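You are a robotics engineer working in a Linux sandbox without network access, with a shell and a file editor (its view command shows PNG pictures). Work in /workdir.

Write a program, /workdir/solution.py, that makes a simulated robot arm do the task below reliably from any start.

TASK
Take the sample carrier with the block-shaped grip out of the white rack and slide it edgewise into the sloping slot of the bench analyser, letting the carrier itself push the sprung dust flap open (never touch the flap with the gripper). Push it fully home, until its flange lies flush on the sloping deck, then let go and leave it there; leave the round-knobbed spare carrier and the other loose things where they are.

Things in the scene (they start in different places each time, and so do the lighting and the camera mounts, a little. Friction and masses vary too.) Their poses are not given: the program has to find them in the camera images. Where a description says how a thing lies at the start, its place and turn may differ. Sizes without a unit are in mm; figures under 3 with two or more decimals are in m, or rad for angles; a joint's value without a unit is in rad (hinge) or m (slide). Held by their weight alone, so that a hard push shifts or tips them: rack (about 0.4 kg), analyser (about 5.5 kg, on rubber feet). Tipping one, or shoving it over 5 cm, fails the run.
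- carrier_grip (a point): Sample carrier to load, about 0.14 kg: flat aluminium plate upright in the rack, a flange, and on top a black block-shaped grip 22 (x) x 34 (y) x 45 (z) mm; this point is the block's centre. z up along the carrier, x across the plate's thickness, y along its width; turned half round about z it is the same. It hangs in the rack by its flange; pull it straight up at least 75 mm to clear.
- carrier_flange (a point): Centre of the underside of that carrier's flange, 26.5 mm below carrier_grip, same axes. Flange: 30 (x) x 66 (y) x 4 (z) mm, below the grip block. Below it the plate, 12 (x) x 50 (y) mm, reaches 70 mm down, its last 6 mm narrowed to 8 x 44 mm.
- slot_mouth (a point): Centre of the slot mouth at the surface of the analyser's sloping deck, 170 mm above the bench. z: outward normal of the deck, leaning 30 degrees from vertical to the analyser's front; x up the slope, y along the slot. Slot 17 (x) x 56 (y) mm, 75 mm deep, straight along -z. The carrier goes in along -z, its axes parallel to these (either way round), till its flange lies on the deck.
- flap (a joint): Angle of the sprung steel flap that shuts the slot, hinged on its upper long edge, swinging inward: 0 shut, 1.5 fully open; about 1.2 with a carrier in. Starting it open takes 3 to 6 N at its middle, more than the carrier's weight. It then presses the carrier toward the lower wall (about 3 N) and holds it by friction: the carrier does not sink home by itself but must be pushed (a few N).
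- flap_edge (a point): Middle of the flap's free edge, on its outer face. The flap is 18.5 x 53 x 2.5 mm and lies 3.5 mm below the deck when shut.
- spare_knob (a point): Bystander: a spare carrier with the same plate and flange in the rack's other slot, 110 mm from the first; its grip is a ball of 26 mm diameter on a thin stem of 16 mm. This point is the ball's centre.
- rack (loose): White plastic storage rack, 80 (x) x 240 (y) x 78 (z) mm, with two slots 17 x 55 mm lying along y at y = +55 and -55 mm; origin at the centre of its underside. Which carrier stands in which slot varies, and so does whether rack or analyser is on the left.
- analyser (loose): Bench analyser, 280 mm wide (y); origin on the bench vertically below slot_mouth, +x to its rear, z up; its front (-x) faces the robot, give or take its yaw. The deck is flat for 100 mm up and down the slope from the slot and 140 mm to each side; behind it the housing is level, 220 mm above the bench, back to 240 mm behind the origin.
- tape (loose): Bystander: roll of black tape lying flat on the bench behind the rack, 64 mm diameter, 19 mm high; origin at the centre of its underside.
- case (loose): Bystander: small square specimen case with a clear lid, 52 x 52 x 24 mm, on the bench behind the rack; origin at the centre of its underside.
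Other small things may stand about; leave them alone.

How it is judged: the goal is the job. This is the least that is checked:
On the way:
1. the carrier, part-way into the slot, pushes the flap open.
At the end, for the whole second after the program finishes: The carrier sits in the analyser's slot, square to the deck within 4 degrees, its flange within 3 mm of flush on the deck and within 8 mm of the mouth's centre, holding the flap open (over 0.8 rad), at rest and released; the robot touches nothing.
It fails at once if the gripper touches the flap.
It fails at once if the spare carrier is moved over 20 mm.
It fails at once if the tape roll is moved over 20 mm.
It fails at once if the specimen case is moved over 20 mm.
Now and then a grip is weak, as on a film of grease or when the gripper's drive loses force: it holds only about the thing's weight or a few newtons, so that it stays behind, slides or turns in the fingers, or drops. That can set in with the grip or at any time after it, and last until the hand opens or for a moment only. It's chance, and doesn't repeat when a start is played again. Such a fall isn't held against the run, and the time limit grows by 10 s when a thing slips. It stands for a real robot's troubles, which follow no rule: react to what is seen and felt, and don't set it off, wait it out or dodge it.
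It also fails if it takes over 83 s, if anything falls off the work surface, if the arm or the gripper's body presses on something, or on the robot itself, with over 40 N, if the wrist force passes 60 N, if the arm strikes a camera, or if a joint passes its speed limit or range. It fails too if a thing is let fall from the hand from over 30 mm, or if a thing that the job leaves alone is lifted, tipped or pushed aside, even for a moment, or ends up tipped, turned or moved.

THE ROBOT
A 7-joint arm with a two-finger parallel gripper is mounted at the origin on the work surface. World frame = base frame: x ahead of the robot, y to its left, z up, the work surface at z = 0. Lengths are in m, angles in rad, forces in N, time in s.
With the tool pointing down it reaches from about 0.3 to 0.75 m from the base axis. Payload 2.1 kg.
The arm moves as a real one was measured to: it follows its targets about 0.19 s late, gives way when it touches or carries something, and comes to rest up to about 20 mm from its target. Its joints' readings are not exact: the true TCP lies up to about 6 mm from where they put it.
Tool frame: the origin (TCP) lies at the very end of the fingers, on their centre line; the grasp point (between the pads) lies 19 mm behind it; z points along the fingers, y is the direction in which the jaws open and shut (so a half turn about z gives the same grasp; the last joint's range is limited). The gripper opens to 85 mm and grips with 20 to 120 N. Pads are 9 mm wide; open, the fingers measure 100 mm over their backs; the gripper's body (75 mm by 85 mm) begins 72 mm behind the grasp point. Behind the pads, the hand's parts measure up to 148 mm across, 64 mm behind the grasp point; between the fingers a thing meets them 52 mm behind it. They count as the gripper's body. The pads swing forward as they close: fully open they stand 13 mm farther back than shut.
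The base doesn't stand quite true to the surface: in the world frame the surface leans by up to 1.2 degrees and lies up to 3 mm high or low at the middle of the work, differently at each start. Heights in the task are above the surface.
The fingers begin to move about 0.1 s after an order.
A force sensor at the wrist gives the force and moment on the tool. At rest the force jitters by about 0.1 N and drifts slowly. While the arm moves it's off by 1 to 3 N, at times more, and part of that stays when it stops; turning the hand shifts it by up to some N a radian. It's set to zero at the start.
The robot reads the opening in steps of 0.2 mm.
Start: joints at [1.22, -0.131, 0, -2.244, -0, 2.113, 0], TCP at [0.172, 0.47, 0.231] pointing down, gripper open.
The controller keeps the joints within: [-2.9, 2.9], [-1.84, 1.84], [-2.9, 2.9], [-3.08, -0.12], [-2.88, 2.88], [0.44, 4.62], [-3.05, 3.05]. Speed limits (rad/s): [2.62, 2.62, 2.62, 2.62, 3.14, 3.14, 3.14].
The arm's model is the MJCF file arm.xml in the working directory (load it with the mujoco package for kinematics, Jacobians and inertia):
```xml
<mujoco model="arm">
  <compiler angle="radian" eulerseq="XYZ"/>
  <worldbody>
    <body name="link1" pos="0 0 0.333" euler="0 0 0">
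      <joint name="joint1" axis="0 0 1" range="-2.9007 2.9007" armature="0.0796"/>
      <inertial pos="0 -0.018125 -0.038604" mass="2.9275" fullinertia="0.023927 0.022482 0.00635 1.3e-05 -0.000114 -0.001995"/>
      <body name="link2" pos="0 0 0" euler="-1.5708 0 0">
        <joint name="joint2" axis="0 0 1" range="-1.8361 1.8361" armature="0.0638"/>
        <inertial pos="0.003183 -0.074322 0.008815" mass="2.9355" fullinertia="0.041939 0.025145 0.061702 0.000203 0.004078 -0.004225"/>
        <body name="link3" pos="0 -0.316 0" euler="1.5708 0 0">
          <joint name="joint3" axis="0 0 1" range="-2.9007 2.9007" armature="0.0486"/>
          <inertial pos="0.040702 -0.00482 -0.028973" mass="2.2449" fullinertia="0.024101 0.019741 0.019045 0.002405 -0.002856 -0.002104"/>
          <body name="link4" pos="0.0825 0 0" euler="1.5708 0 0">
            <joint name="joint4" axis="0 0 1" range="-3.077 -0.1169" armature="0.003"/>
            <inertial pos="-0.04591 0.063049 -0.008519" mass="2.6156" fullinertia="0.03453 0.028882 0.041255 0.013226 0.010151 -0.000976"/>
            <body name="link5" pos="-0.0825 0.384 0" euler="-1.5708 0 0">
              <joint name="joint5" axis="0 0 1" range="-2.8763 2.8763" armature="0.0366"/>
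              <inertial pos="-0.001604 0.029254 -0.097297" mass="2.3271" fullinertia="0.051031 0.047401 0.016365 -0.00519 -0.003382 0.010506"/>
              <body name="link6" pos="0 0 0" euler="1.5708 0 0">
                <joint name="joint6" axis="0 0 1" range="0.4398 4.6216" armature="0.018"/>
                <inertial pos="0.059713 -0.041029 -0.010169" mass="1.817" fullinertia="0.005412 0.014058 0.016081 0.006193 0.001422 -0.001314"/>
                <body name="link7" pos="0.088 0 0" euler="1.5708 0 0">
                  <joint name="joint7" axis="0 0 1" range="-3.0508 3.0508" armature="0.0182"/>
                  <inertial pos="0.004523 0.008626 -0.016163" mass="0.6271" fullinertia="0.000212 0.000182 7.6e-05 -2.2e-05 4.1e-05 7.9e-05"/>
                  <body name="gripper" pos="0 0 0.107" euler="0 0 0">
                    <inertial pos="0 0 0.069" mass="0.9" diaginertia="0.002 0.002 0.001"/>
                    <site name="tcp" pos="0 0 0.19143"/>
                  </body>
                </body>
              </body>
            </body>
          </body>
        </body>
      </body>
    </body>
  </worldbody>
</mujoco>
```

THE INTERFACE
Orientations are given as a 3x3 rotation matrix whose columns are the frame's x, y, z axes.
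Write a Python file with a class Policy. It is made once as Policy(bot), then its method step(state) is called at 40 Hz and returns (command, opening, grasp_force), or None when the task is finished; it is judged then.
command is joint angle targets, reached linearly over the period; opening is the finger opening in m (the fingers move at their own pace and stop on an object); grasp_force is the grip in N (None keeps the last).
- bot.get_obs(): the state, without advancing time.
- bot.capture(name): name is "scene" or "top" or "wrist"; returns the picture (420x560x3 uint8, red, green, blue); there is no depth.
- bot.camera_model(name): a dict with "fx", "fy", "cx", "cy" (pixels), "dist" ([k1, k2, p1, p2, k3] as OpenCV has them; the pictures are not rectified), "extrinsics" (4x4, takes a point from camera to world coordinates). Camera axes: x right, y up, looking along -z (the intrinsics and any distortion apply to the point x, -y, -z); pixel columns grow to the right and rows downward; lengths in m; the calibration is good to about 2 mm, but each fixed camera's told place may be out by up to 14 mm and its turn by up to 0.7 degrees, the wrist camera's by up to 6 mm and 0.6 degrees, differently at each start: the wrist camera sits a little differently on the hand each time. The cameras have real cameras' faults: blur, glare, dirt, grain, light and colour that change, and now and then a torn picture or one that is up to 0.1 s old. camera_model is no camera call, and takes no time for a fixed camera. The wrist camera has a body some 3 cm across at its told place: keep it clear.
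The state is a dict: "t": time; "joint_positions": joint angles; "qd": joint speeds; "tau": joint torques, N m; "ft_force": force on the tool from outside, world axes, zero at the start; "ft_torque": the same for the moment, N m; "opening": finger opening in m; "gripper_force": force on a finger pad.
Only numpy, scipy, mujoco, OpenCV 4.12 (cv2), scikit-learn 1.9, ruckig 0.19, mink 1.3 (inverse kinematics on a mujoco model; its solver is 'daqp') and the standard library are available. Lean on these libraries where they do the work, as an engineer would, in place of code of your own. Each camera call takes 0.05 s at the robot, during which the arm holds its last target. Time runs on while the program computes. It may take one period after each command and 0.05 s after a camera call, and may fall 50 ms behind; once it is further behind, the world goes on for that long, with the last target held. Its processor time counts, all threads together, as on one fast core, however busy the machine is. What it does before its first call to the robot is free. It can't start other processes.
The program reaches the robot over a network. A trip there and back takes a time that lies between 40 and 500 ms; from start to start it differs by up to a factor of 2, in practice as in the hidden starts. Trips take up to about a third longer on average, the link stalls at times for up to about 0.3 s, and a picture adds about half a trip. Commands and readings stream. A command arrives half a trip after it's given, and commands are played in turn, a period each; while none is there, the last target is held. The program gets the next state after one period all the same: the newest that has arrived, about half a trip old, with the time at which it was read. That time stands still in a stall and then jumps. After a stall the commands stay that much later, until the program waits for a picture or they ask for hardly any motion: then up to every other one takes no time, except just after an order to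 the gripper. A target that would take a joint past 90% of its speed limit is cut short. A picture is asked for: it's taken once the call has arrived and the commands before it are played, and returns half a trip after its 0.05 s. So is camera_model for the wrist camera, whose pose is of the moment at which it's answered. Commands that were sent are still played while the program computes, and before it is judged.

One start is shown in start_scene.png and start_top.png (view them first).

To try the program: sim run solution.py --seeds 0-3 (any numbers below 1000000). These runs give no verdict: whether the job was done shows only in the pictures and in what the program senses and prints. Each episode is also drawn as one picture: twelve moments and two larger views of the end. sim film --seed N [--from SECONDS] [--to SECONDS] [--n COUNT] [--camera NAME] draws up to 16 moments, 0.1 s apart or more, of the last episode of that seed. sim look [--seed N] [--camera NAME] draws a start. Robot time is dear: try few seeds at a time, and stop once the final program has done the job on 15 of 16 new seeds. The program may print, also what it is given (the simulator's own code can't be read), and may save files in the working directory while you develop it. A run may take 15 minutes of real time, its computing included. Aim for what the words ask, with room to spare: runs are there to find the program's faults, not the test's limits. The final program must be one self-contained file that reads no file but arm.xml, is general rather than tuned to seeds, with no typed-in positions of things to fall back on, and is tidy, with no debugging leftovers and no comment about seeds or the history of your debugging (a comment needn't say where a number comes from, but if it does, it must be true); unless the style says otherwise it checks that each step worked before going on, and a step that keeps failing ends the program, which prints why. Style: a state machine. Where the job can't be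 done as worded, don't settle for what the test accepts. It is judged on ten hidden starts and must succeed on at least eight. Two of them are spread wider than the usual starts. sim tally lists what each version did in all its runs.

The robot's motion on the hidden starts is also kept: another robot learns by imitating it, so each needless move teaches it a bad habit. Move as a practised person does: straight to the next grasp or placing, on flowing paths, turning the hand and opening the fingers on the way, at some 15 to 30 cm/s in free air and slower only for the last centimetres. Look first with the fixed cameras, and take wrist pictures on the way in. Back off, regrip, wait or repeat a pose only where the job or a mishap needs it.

View /workdir/start_scene.png

View /workdir/start_top.png

```bash
cd /workdir; ls -la; sim --help; sim run --help; sim look --help; sim film --help; nproc; python -V
```

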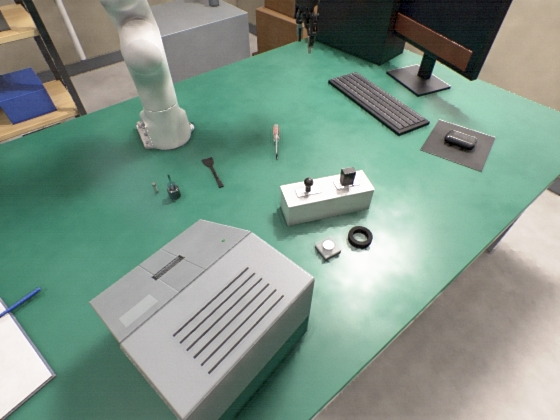

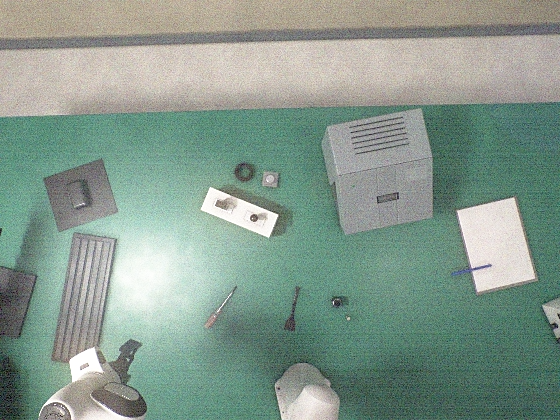

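```text
total 856
drwxr-xr-x  3 agent agent   4096 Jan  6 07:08 .
drwxr-xr-x 23 root  root    4096 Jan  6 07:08 ..
-rw-r--r--  1 agent agent   2522 Jan  1  1970 arm.xml
drwxr-xr-x  2 agent agent   4096 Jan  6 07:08 pics
-rw-r--r--  1 agent agent 322340 Jan  1  1970 start_scene.png
-rw-r--r--  1 agent agent 535807 Jan  1  1970 start_top.png
usage: sim [-h] {run,look,film,tally} ...

positional arguments:
  {run,look,film,tally}

options:
  -h, --help            show this help message and exit
usage: sim run [-h] [--seeds SEEDS] [--film] program

positional arguments:
  program

options:
  -h, --help     show this help message and exit
  --seeds SEEDS
  --film
usage: sim look [-h] [--seed SEED] [--camera CAMERA]

options:
  -h, --help       show this help message and exit
  --seed SEED
  --camera CAMERA
usage: sim film [-h] [--seed SEED] [--from START] [--to STOP] [--n N]
                [--camera CAMERA]

options:
  -h, --help       show this help message and exit
  --seed SEED
  --from START
  --to STOP
  --n N
  --camera CAMERA
4
Python 3.13.15
```

```bash
cd /workdir; for s in 0 1 2 3; do sim look --seed $s; done; sim look --seed 0 --camera wrist; ls -la pics; sim tally
```

```text
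picture: /workdir/pics/look_1.png
picture: /workdir/pics/look_2.png
picture: /workdir/pics/look_3.png
picture: /workdir/pics/look_4.png
picture: /workdir/pics/look_5.png
total 1384
drwxr-xr-x 2 agent agent   4096 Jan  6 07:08 .
drwxr-xr-x 3 agent agent   4096 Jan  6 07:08 ..
-rw-r--r-- 1 agent agent 423725 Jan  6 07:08 look_1.png
-rw-r--r-- 1 agent agent 255409 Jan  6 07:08 look_2.png
-rw-r--r-- 1 agent agent 245062 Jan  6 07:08 look_3.png
-rw-r--r-- 1 agent agent 236490 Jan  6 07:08 look_4.png
-rw-r--r-- 1 agent agent 238584 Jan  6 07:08 look_5.png
no runs yet
```

```bash
cd /workdir; python -c "
import cv2,numpy as np
im=[cv2.imread(f'pics/look_{i}.png') for i in range(1,6)]
print([i.shape for i in im])
im.append(im[0]*0)
cv2.imwrite('m.png',np.vstack([np.hstack(im[:3]),np.hstack(im[3:])]))"
```

View /workdir/m.png

```text
[(420, 560, 3), (420, 560, 3), (420, 560, 3), (420, 560, 3), (420, 560, 3)]
```

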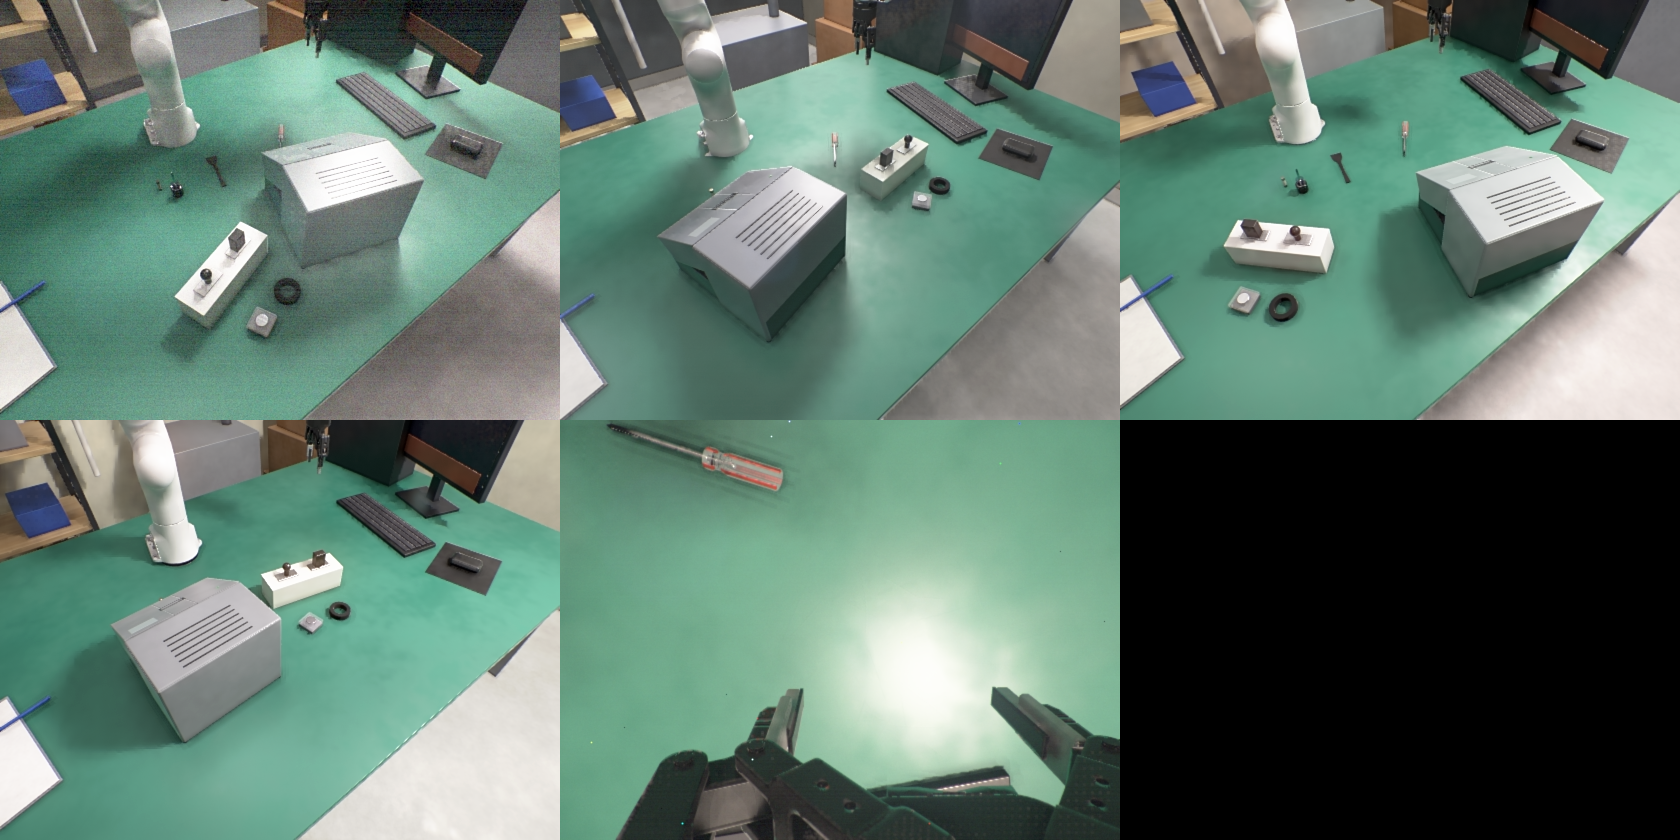

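```bash
cd /workdir; mkdir -p data; cat > grab.py <<'E'
import numpy as np, pickle, time, os
class Policy:
    def __init__(s,bot):
        s.bot=bot
    def step(s,st):
        b=s.bot; d={'st':st}
        for n in ['top','scene','wrist']:
            t0=b.get_obs()['t']
            d[n]=b.capture(n); t1=b.get_obs()['t']; d[n+'_m']=b.camera_model(n)
            print(n,t0,t1,b.get_obs()['t'])
        d['top2']=b.capture('top')
        k=len([f for f in os.listdir('/workdir/data') if f.startswith('g')])
        pickle.dump(d,open(f'/workdir/data/g{k}_{time.time_ns()}.pkl','wb'))
        np.set_printoptions(precision=4,suppress=True)
        if k==0: print(st,d['top_m'],d['scene_m'],d['wrist_m'])
        return None
E
time sim run grab.py --seeds 0-11; ls data
```

```text
seed 0: ran (4.41 s)
  peaks (forces smoothed over 0.04 s; joint_speed as a share of its limit): {'wrist_N': 0.03, 'joint_speed': 0.0}
  printed:
    top 0.0 0.4333 0.4333
    scene 0.4333 1.1333 1.1333
    wrist 1.1333 1.7583 2.1667
seed 1: ran (3.04 s)
  peaks (forces smoothed over 0.04 s; joint_speed as a share of its limit): {'wrist_N': 0.06, 'joint_speed': 0.0}
  printed:
    top 0.0 0.2583 0.2583
    scene 0.2583 0.6417 0.6417
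    wrist 0.6417 1.05 1.275
    {'t': 0.0, 'joint_positions': array([ 1.22  , -0.1265, -0.    , -2.2436,  0.    ,  2.1127, -0.    ]), 'qd': array([-0.0027,  0.0003,  0.0035,  0.0026,  0.002 ,  0.0025,  0.0012]), 'tau': array([ -0.4246, -26.8575,  -0.5767,  23.5953,   0.6881,   2.5283,
            -0.0069]), 'ft_force': array([0., 0., 0.]), 'ft_torque': array([ 0.0052, -0.0119,  0.0035]), 'gripper_force': 0.0, 'opening': 0.085424} {'fx': 377.475, 'fy': 377.06666666666666, 'cx': 287.94083333333333, 'cy': 210.02499999999998, 'dist': array([-0.0546,  0.0641,  0.0003, -0.    , -0.0207]), 'extrinsics': array([[-0.02  ,  0.9984, -0.0532,  0.5141],
           [-0.9998, -0.0203, -0.005 ,  0.0365],
           [-0.006 ,  0.0531,  0.9986,  1.3166],
           [ 0.    ,  0.    ,  0.    ,  1.    ]])} {'fx': 342.83375, 'fy': 342.37875, 'cx': 279.4825, 'cy': 208.345, 'dist': array([-0.0513,  0.063 , -0.0003,  0.0013, -0.0217]), 'extrinsics': array([[ 0.6268, -0.556 ,  0.5459,  1.0338],
           [ 0.7792,  0.4481, -0.4383, -0.3248],
           [-0.0008,  0.7001,  0.7141,  0.7039],
           [ 0.    ,  0.    ,  0.    ,  1.    ]])} {'fx': 373.2866666666667, 'fy': 373.065, 'cx': 279.5, 'cy': 209.5, 'dist': array([-0.0584,  0.055 ,  0.    ,  0.    ,  0.    ]), 'extrinsics': array([[-0.9389, -0.3351, -0.0791,  0.1718],
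           [ 0.3443, -0.9139, -0.2151,  0.4005],
           [-0.0002, -0.2292,  0.9734,  0.3989],
           [ 0.    ,  0.    ,  0.    ,  1.    ]])}
seed 2: ran (3.56 s)
  peaks (forces smoothed over 0.04 s; joint_speed as a share of its limit): {'wrist_N': 0.04, 'joint_speed': 0.0}
  printed:
    top 0.0 0.3417 0.3417
    scene 0.3417 0.8333 0.8333
    wrist 0.8333 1.325 1.6083
seed 3: ran (4.05 s)
  peaks (forces smoothed over 0.04 s; joint_speed as a share of its limit): {'wrist_N': 0.06, 'joint_speed': 0.0}
  printed:
    top 0.0 0.4083 0.4083
    scene 0.4083 1.0083 1.0083
    wrist 1.0083 1.6583 2.0167
seed 4: ran (3.65 s)
  peaks (forces smoothed over 0.04 s; joint_speed as a share of its limit): {'wrist_N': 0.04, 'joint_speed': 0.0}
  printed:
    top 0.0 0.3833 0.3833
    scene 0.3833 0.8167 0.8167
    wrist 0.8167 1.3333 1.6417
seed 5: ran (3.33 s)
  peaks (forces smoothed over 0.04 s; joint_speed as a share of its limit): {'wrist_N': 0.03, 'joint_speed': 0.0}
  printed:
    top 0.0 0.4583 0.4583
    scene 0.4583 0.85 0.85
    wrist 0.85 1.2583 1.5
seed 6: ran (3.68 s)
  peaks (forces smoothed over 0.04 s; joint_speed as a share of its limit): {'wrist_N': 0.04, 'joint_speed': 0.0}
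  printed:
    top 0.0 0.375 0.375
    scene 0.375 0.8333 0.8333
    wrist 0.8333 1.5083 1.7833
seed 7: ran (3.28 s)
  peaks (forces smoothed over 0.04 s; joint_speed as a share of its limit): {'wrist_N': 0.03, 'joint_speed': 0.0}
  printed:
    top 0.0 0.2833 0.2833
    scene 0.2833 0.7417 0.7417
    wrist 0.7417 1.1 1.425
seed 8: ran (3.13 s)
  peaks (forces smoothed over 0.04 s; joint_speed as a share of its limit): {'wrist_N': 0.04, 'joint_speed': 0.0}
  printed:
    top 0.0 0.3 0.3
    scene 0.3 0.675 0.675
    wrist 0.675 1.0917 1.3167
seed 9: ran (4.53 s)
  peaks (forces smoothed over 0.04 s; joint_speed as a share of its limit): {'wrist_N': 0.04, 'joint_speed': 0.0}
  printed:
    top 0.0 0.4667 0.4667
    scene 0.4667 1.1333 1.1333
    wrist 1.1333 1.7833 2.2583
seed 10: ran (3.89 s)
  peaks (forces smoothed over 0.04 s; joint_speed as a share of its limit): {'wrist_N': 0.04, 'joint_speed': 0.0}
  printed:
    top 0.0 0.4083 0.4083
    scene 0.4083 0.9083 0.9083
    wrist 0.9083 1.525 1.9
seed 11: ran (3.94 s)
  peaks (forces smoothed over 0.04 s; joint_speed as a share of its limit): {'wrist_N': 0.04, 'joint_speed': 0.0}
  printed:
    top 0.0 0.4 0.4
    scene 0.4 0.925 0.925
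    wrist 0.925 1.4417 1.8167
12 run
g0_1799219336808790414.pkl
g10_1799219347311658438.pkl
g11_1799219347536200504.pkl
g1_1799219336887278499.pkl
g2_1799219337187154841.pkl
g3_1799219337252421037.pkl
g4_1799219341679252434.pkl
g5_1799219341682490383.pkl
g6_1799219342205897152.pkl
g7_1799219342209318412.pkl
g8_1799219346299081128.pkl
g9_1799219346950679869.pkl

real	0m15.022s
user	0m0.019s
sys	0m0.004s
```

```bash
cd /workdir; cat > v1.py <<'E'
import cv2,numpy as np,pickle,glob
fs=sorted(glob.glob('data/g*'),key=lambda f:f.split('_')[1])
D=[pickle.load(open(f,'rb')) for f in fs]
np.set_printoptions(precision=4,suppress=True,linewidth=150)
im=[cv2.resize(d['top'][70:290,140:470,::-1],None,fx=2,fy=2,interpolation=cv2.INTER_CUBIC) for d in D]
cv2.imwrite('m.png',np.vstack([np.hstack(im[i:i+3]) for i in range(0,12,3)]))
im=[d['scene'][...,::-1] for d in D]
cv2.imwrite('m2.png',np.vstack([np.hstack(im[i:i+3]) for i in range(0,12,3)]))
import mujoco
m=mujoco.MjModel.from_xml_path('arm.xml');dd=mujoco.MjData(m)
for d in D:
    dd.qpos[:]=d['st']['joint_positions'];mujoco.mj_kinematics(m,dd)
    T=np.eye(4);T[:3,:3]=dd.site_xmat[0].reshape(3,3);T[:3,3]=dd.site_xpos[0]
    X=np.linalg.inv(T)@d['wrist_m']['extrinsics']
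    print(X[:3].ravel(), d['top_m']['extrinsics'][:3,3], d['wrist_m']['fx'])
print(T)
E
python v1.py
```

View /workdir/m.png

View /workdir/m2.png

```text
[ 0.0007 -0.9724 -0.2335 -0.0652 -1.     -0.0006 -0.0003  0.0237  0.0002  0.2335 -0.9724 -0.1695] [0.5141 0.0365 1.3166] 373.2866666666667
[ 0.0007 -0.9724 -0.2335 -0.0652 -1.     -0.0007 -0.0003  0.0237  0.0002  0.2335 -0.9724 -0.1695] [0.506  0.0298 1.3291] 373.2866666666667
[ 0.0007 -0.9724 -0.2335 -0.0652 -1.     -0.0006 -0.0003  0.0237  0.0002  0.2335 -0.9724 -0.1695] [0.5201 0.007  1.3033] 373.2866666666667
[ 0.0007 -0.9724 -0.2335 -0.0652 -1.     -0.0006 -0.0003  0.0237  0.0002  0.2335 -0.9724 -0.1695] [0.4965 0.0243 1.3253] 373.2866666666667
[ 0.0007 -0.9724 -0.2335 -0.0652 -1.     -0.0007 -0.0003  0.0237  0.0002  0.2335 -0.9724 -0.1695] [0.5069 0.0219 1.3047] 373.2866666666667
[ 0.0007 -0.9724 -0.2335 -0.0652 -1.     -0.0007 -0.0003  0.0237  0.0002  0.2335 -0.9724 -0.1695] [0.5105 0.0255 1.3193] 373.2866666666667
[ 0.0007 -0.9724 -0.2335 -0.0652 -1.     -0.0006 -0.0003  0.0237  0.0002  0.2335 -0.9724 -0.1695] [0.4749 0.0003 1.3018] 373.2866666666667
[ 0.0007 -0.9724 -0.2335 -0.0652 -1.     -0.0006 -0.0003  0.0237  0.0002  0.2335 -0.9724 -0.1695] [0.5488 0.0157 1.3165] 373.2866666666667
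[ 0.0007 -0.9724 -0.2334 -0.0652 -1.     -0.0006 -0.0003  0.0237  0.0002  0.2334 -0.9724 -0.1695] [0.5374 0.0393 1.3182] 373.2866666666667
[ 0.0007 -0.9724 -0.2334 -0.0652 -1.     -0.0007 -0.0003  0.0237  0.0002  0.2334 -0.9724 -0.1695] [0.5297 0.0457 1.3241] 373.2866666666667
[ 0.0007 -0.9724 -0.2335 -0.0652 -1.     -0.0006 -0.0003  0.0237  0.0002  0.2335 -0.9724 -0.1695] [0.5519 0.0079 1.3293] 373.2866666666667
[ 0.0007 -0.9724 -0.2335 -0.0652 -1.     -0.0006 -0.0003  0.0237  0.0002  0.2335 -0.9724 -0.1695] [0.4887 0.0329 1.326 ] 373.2866666666667
[[ 0.3436  0.9391 -0.0015  0.1717]
 [ 0.9391 -0.3436 -0.0041  0.4692]
 [-0.0044 -0.     -1.      0.2291]
 [ 0.      0.      0.      1.    ]]
```

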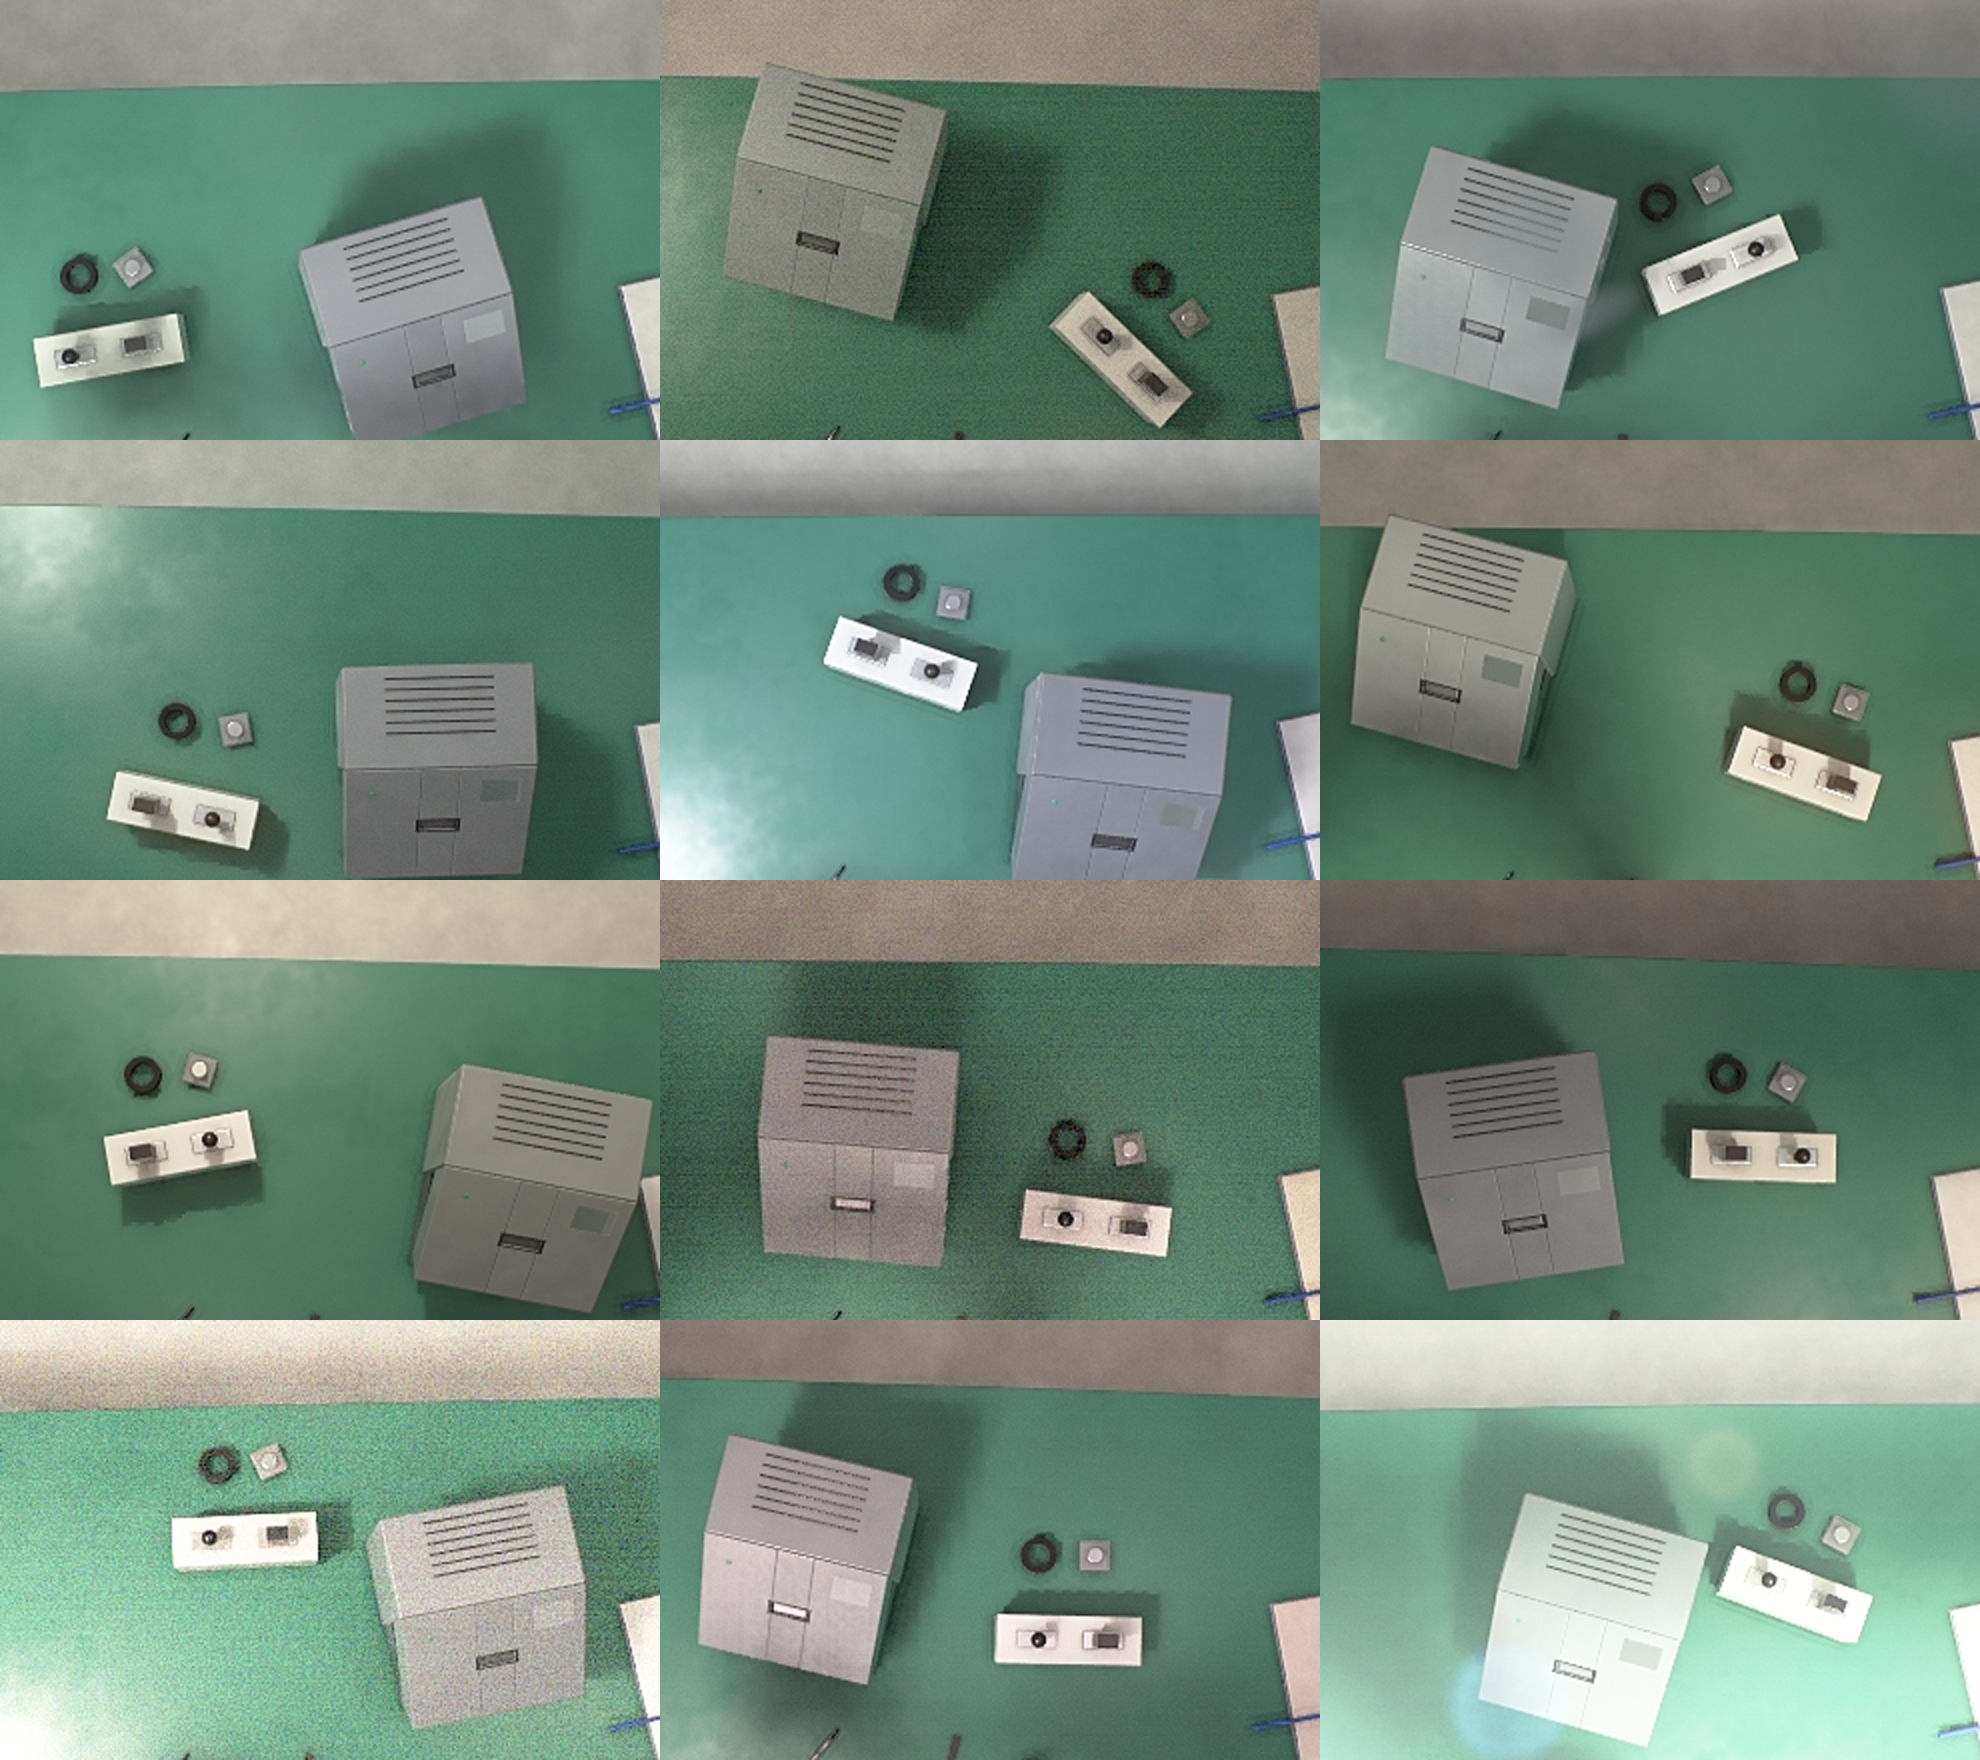

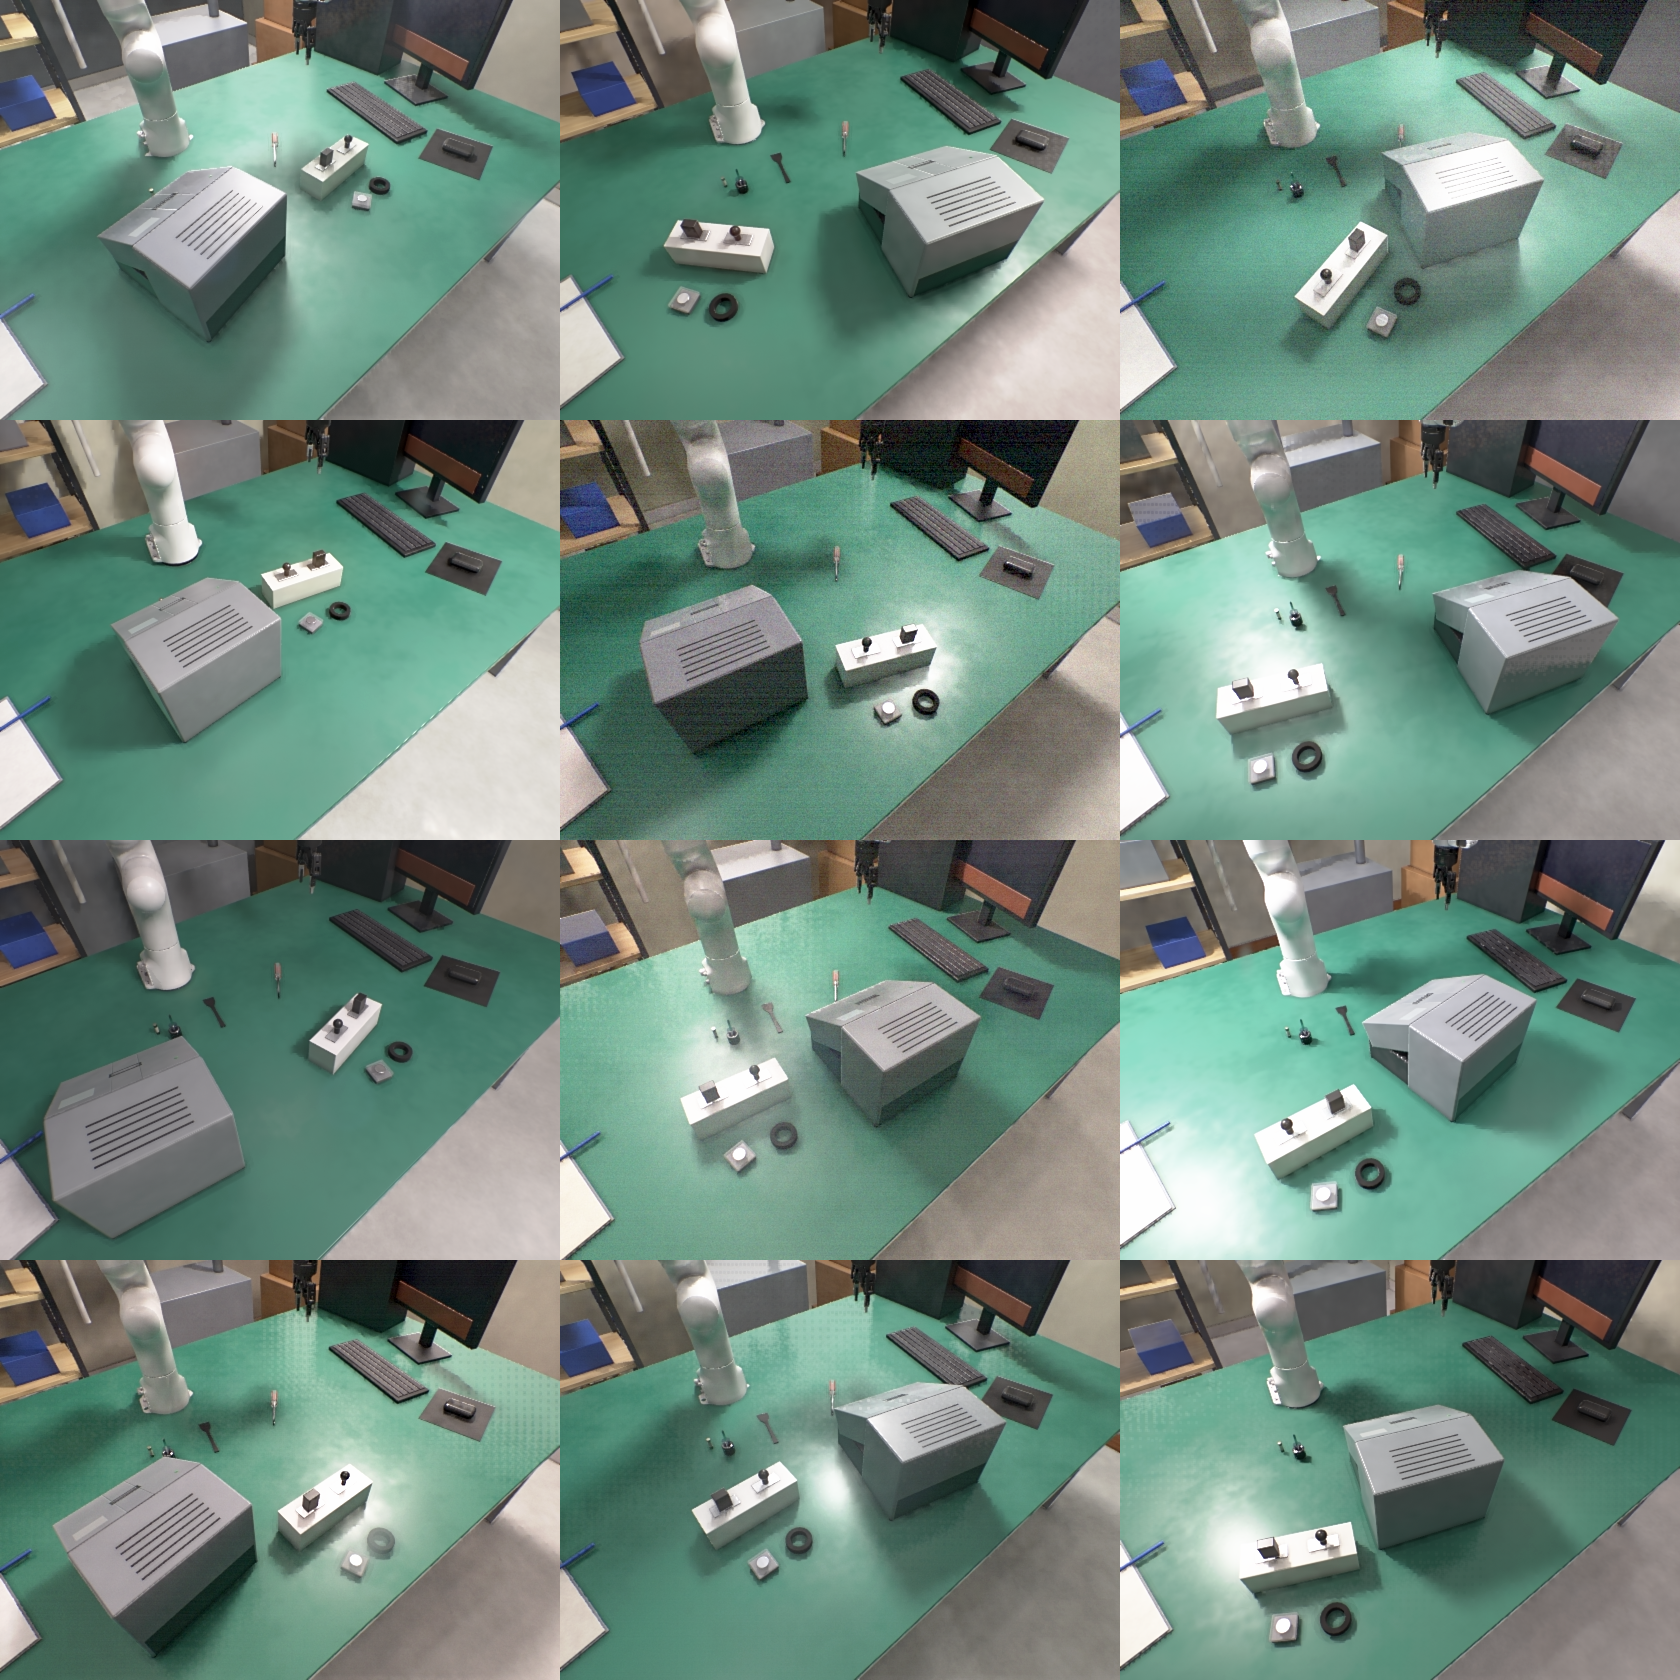

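```bash
cd /workdir; cat > v2.py <<'E'
import cv2,numpy as np,pickle,glob
fs=sorted(glob.glob('data/g*'),key=lambda f:f.split('_')[1])
D=[pickle.load(open(f,'rb')) for f in fs]
def proj(m,P):
    E=m['extrinsics'];c=(P-E[:3,3])@E[:3,:3]
    x=c[...,0]/-c[...,2];y=c[...,1]/c[...,2];r=x*x+y*y;k1,k2,p1,p2,k3=m['dist']
    g=1+r*(k1+r*(k2+r*k3))
    return np.stack([m['fx']*(x*g+2*p1*x*y+p2*(r+2*x*x))+m['cx'],m['fy']*(y*g+p1*(r+2*y*y)+2*p2*x*y)+m['cy']],-1)
if __name__=='__main__':
  out=[]
  for i,(cx,cy) in [(3,(.6,-.2)),(10,(.6,.2))]:
    d=D[i]
    X,Y=np.meshgrid(cx+.3-np.arange(900)/1500,cy+.3-np.arange(900)/1500,indexing='ij')
    uv=proj(d['top_m'],np.stack([X,Y,X*0+.22],-1)).astype('f4')
    out.append(cv2.remap(d['top'],uv[...,0],uv[...,1],cv2.INTER_CUBIC)[...,::-1])
  cv2.imwrite('m.png',np.hstack(out))
E
python v2.py
```

View /workdir/m.png

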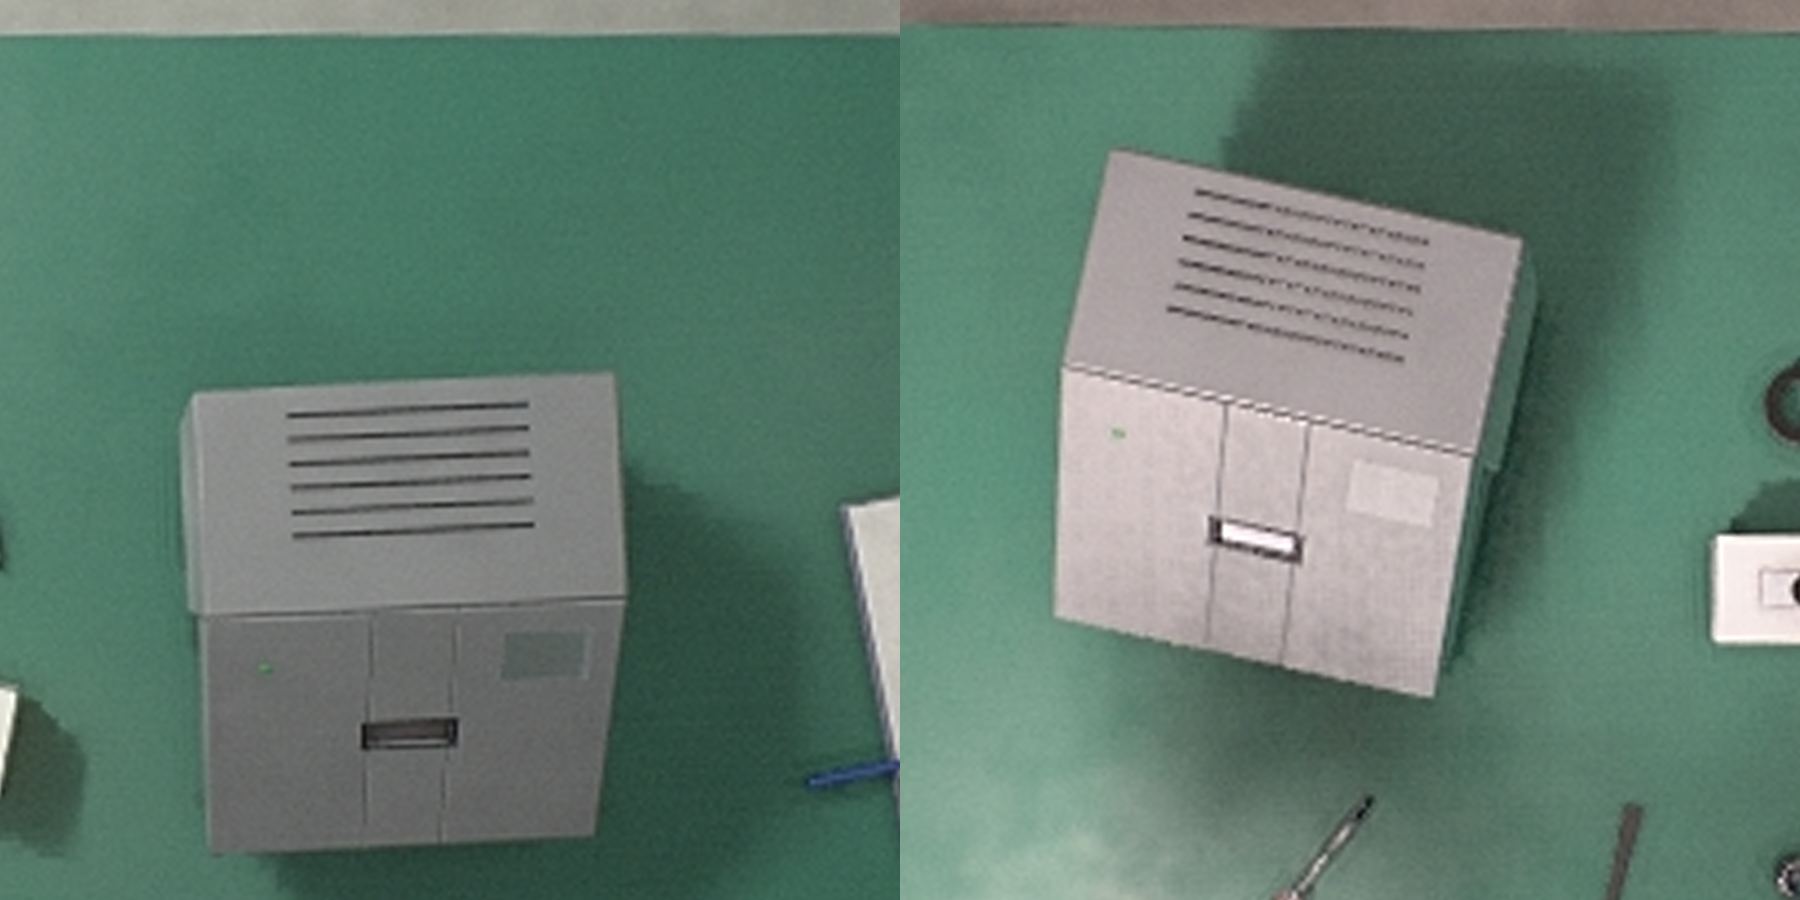

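```bash
cd /workdir; cat > vis0.py <<'E'
import cv2,numpy as np,time
from v2 import proj,D
PX=.0025
def planview(img,m,z):
    X,Y=np.meshgrid(np.arange(.2,1.05,PX),np.arange(-.62,.62,PX),indexing='ij')
    uv=proj(m,np.stack([X,Y,X*0+z],-1)).astype('f4')
    return cv2.remap(img,uv[...,0],uv[...,1],cv2.INTER_LINEAR,borderMode=cv2.BORDER_REPLICATE)
def templ(fn,yaw,n):
    a=(np.arange(3*(2*n+1))-(3*n+1))*PX/3
    X,Y=np.meshgrid(a,a,indexing='ij');c,s=np.cos(yaw),np.sin(yaw)
    return cv2.resize(fn(c*X+s*Y,-s*X+c*Y).astype('f4'),(2*n+1,2*n+1),interpolation=cv2.INTER_AREA)
def vents(x,y):
    return -1.*((abs(y)<.08)&(abs(x)<.048)&(abs(x%.016-.008)<.0022))
def rack(x,y):
    return 1.*((abs(x)<.04)&(abs(y)<.12))-1.*(np.hypot(x,abs(y)-.055)<.016)
def search(im,fn,yaws,n):
    best=(-1,)
    for yaw in yaws:
        r=cv2.matchTemplate(im,templ(fn,yaw,n),cv2.TM_CCOEFF_NORMED)
        _,v,_,l=cv2.minMaxLoc(r)
        if v>best[0]: best=(v,.2+(l[1]+n)*PX,-.62+(l[0]+n)*PX,yaw)
    return best
def coarse(img,m):
    g=np.log(img.astype('f4').mean(2)+10)
    p=planview(g,m,.22); p=np.clip(p-cv2.medianBlur(p,5),-.3,.05)
    a=search(p,vents,np.radians(np.arange(-60,61,2.5)),38)
    p=planview(img[...,0].astype('f4'),m,.078)
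    r=search(p,rack,np.radians(np.arange(-90,90,4)),54)
    return a,r
if __name__=='__main__':
  for d in D:
    t=time.time();a,r=coarse(d['top'],d['top_m']);print(np.round(a,3),np.round(r,3),time.time()-t)
E
python vis0.py
```

```text
[ 0.923  0.6   -0.112  0.262] [0.857 0.473 0.355 0.175] 0.23267269134521484
[ 0.861  0.822  0.19  -0.262] [ 0.869  0.47  -0.258 -0.733] 0.22142457962036133
[ 0.825  0.69   0.167 -0.305] [ 0.92   0.617 -0.152  0.384] 0.22106575965881348
[ 0.822  0.588 -0.18   0.044] [ 0.908  0.415  0.223 -0.175] 0.21973586082458496
[ 0.883  0.56  -0.235 -0.131] [ 0.882  0.673  0.113 -0.384] 0.21858477592468262
[ 0.9    0.798  0.265 -0.262] [ 0.901  0.5   -0.268 -0.314] 0.2208256721496582
[ 0.894  0.64  -0.328 -0.175] [0.888 0.6   0.235 0.244] 0.21888089179992676
[ 0.658  0.698  0.15  -0.087] [ 0.907  0.49  -0.22  -0.105] 0.21688508987426758
[0.87  0.663 0.17  0.175] [ 0.873  0.598 -0.238 -0.035] 0.22050142288208008
[ 0.8    0.678 -0.248  0.175] [0.874 0.708 0.113 0.035] 0.22255468368530273
[ 0.817  0.718  0.238 -0.218] [ 0.913  0.502 -0.17   0.035] 0.22330403327941895
[ 0.856  0.635  0.06  -0.262] [ 0.784  0.585 -0.258 -0.384] 0.2259206771850586
```

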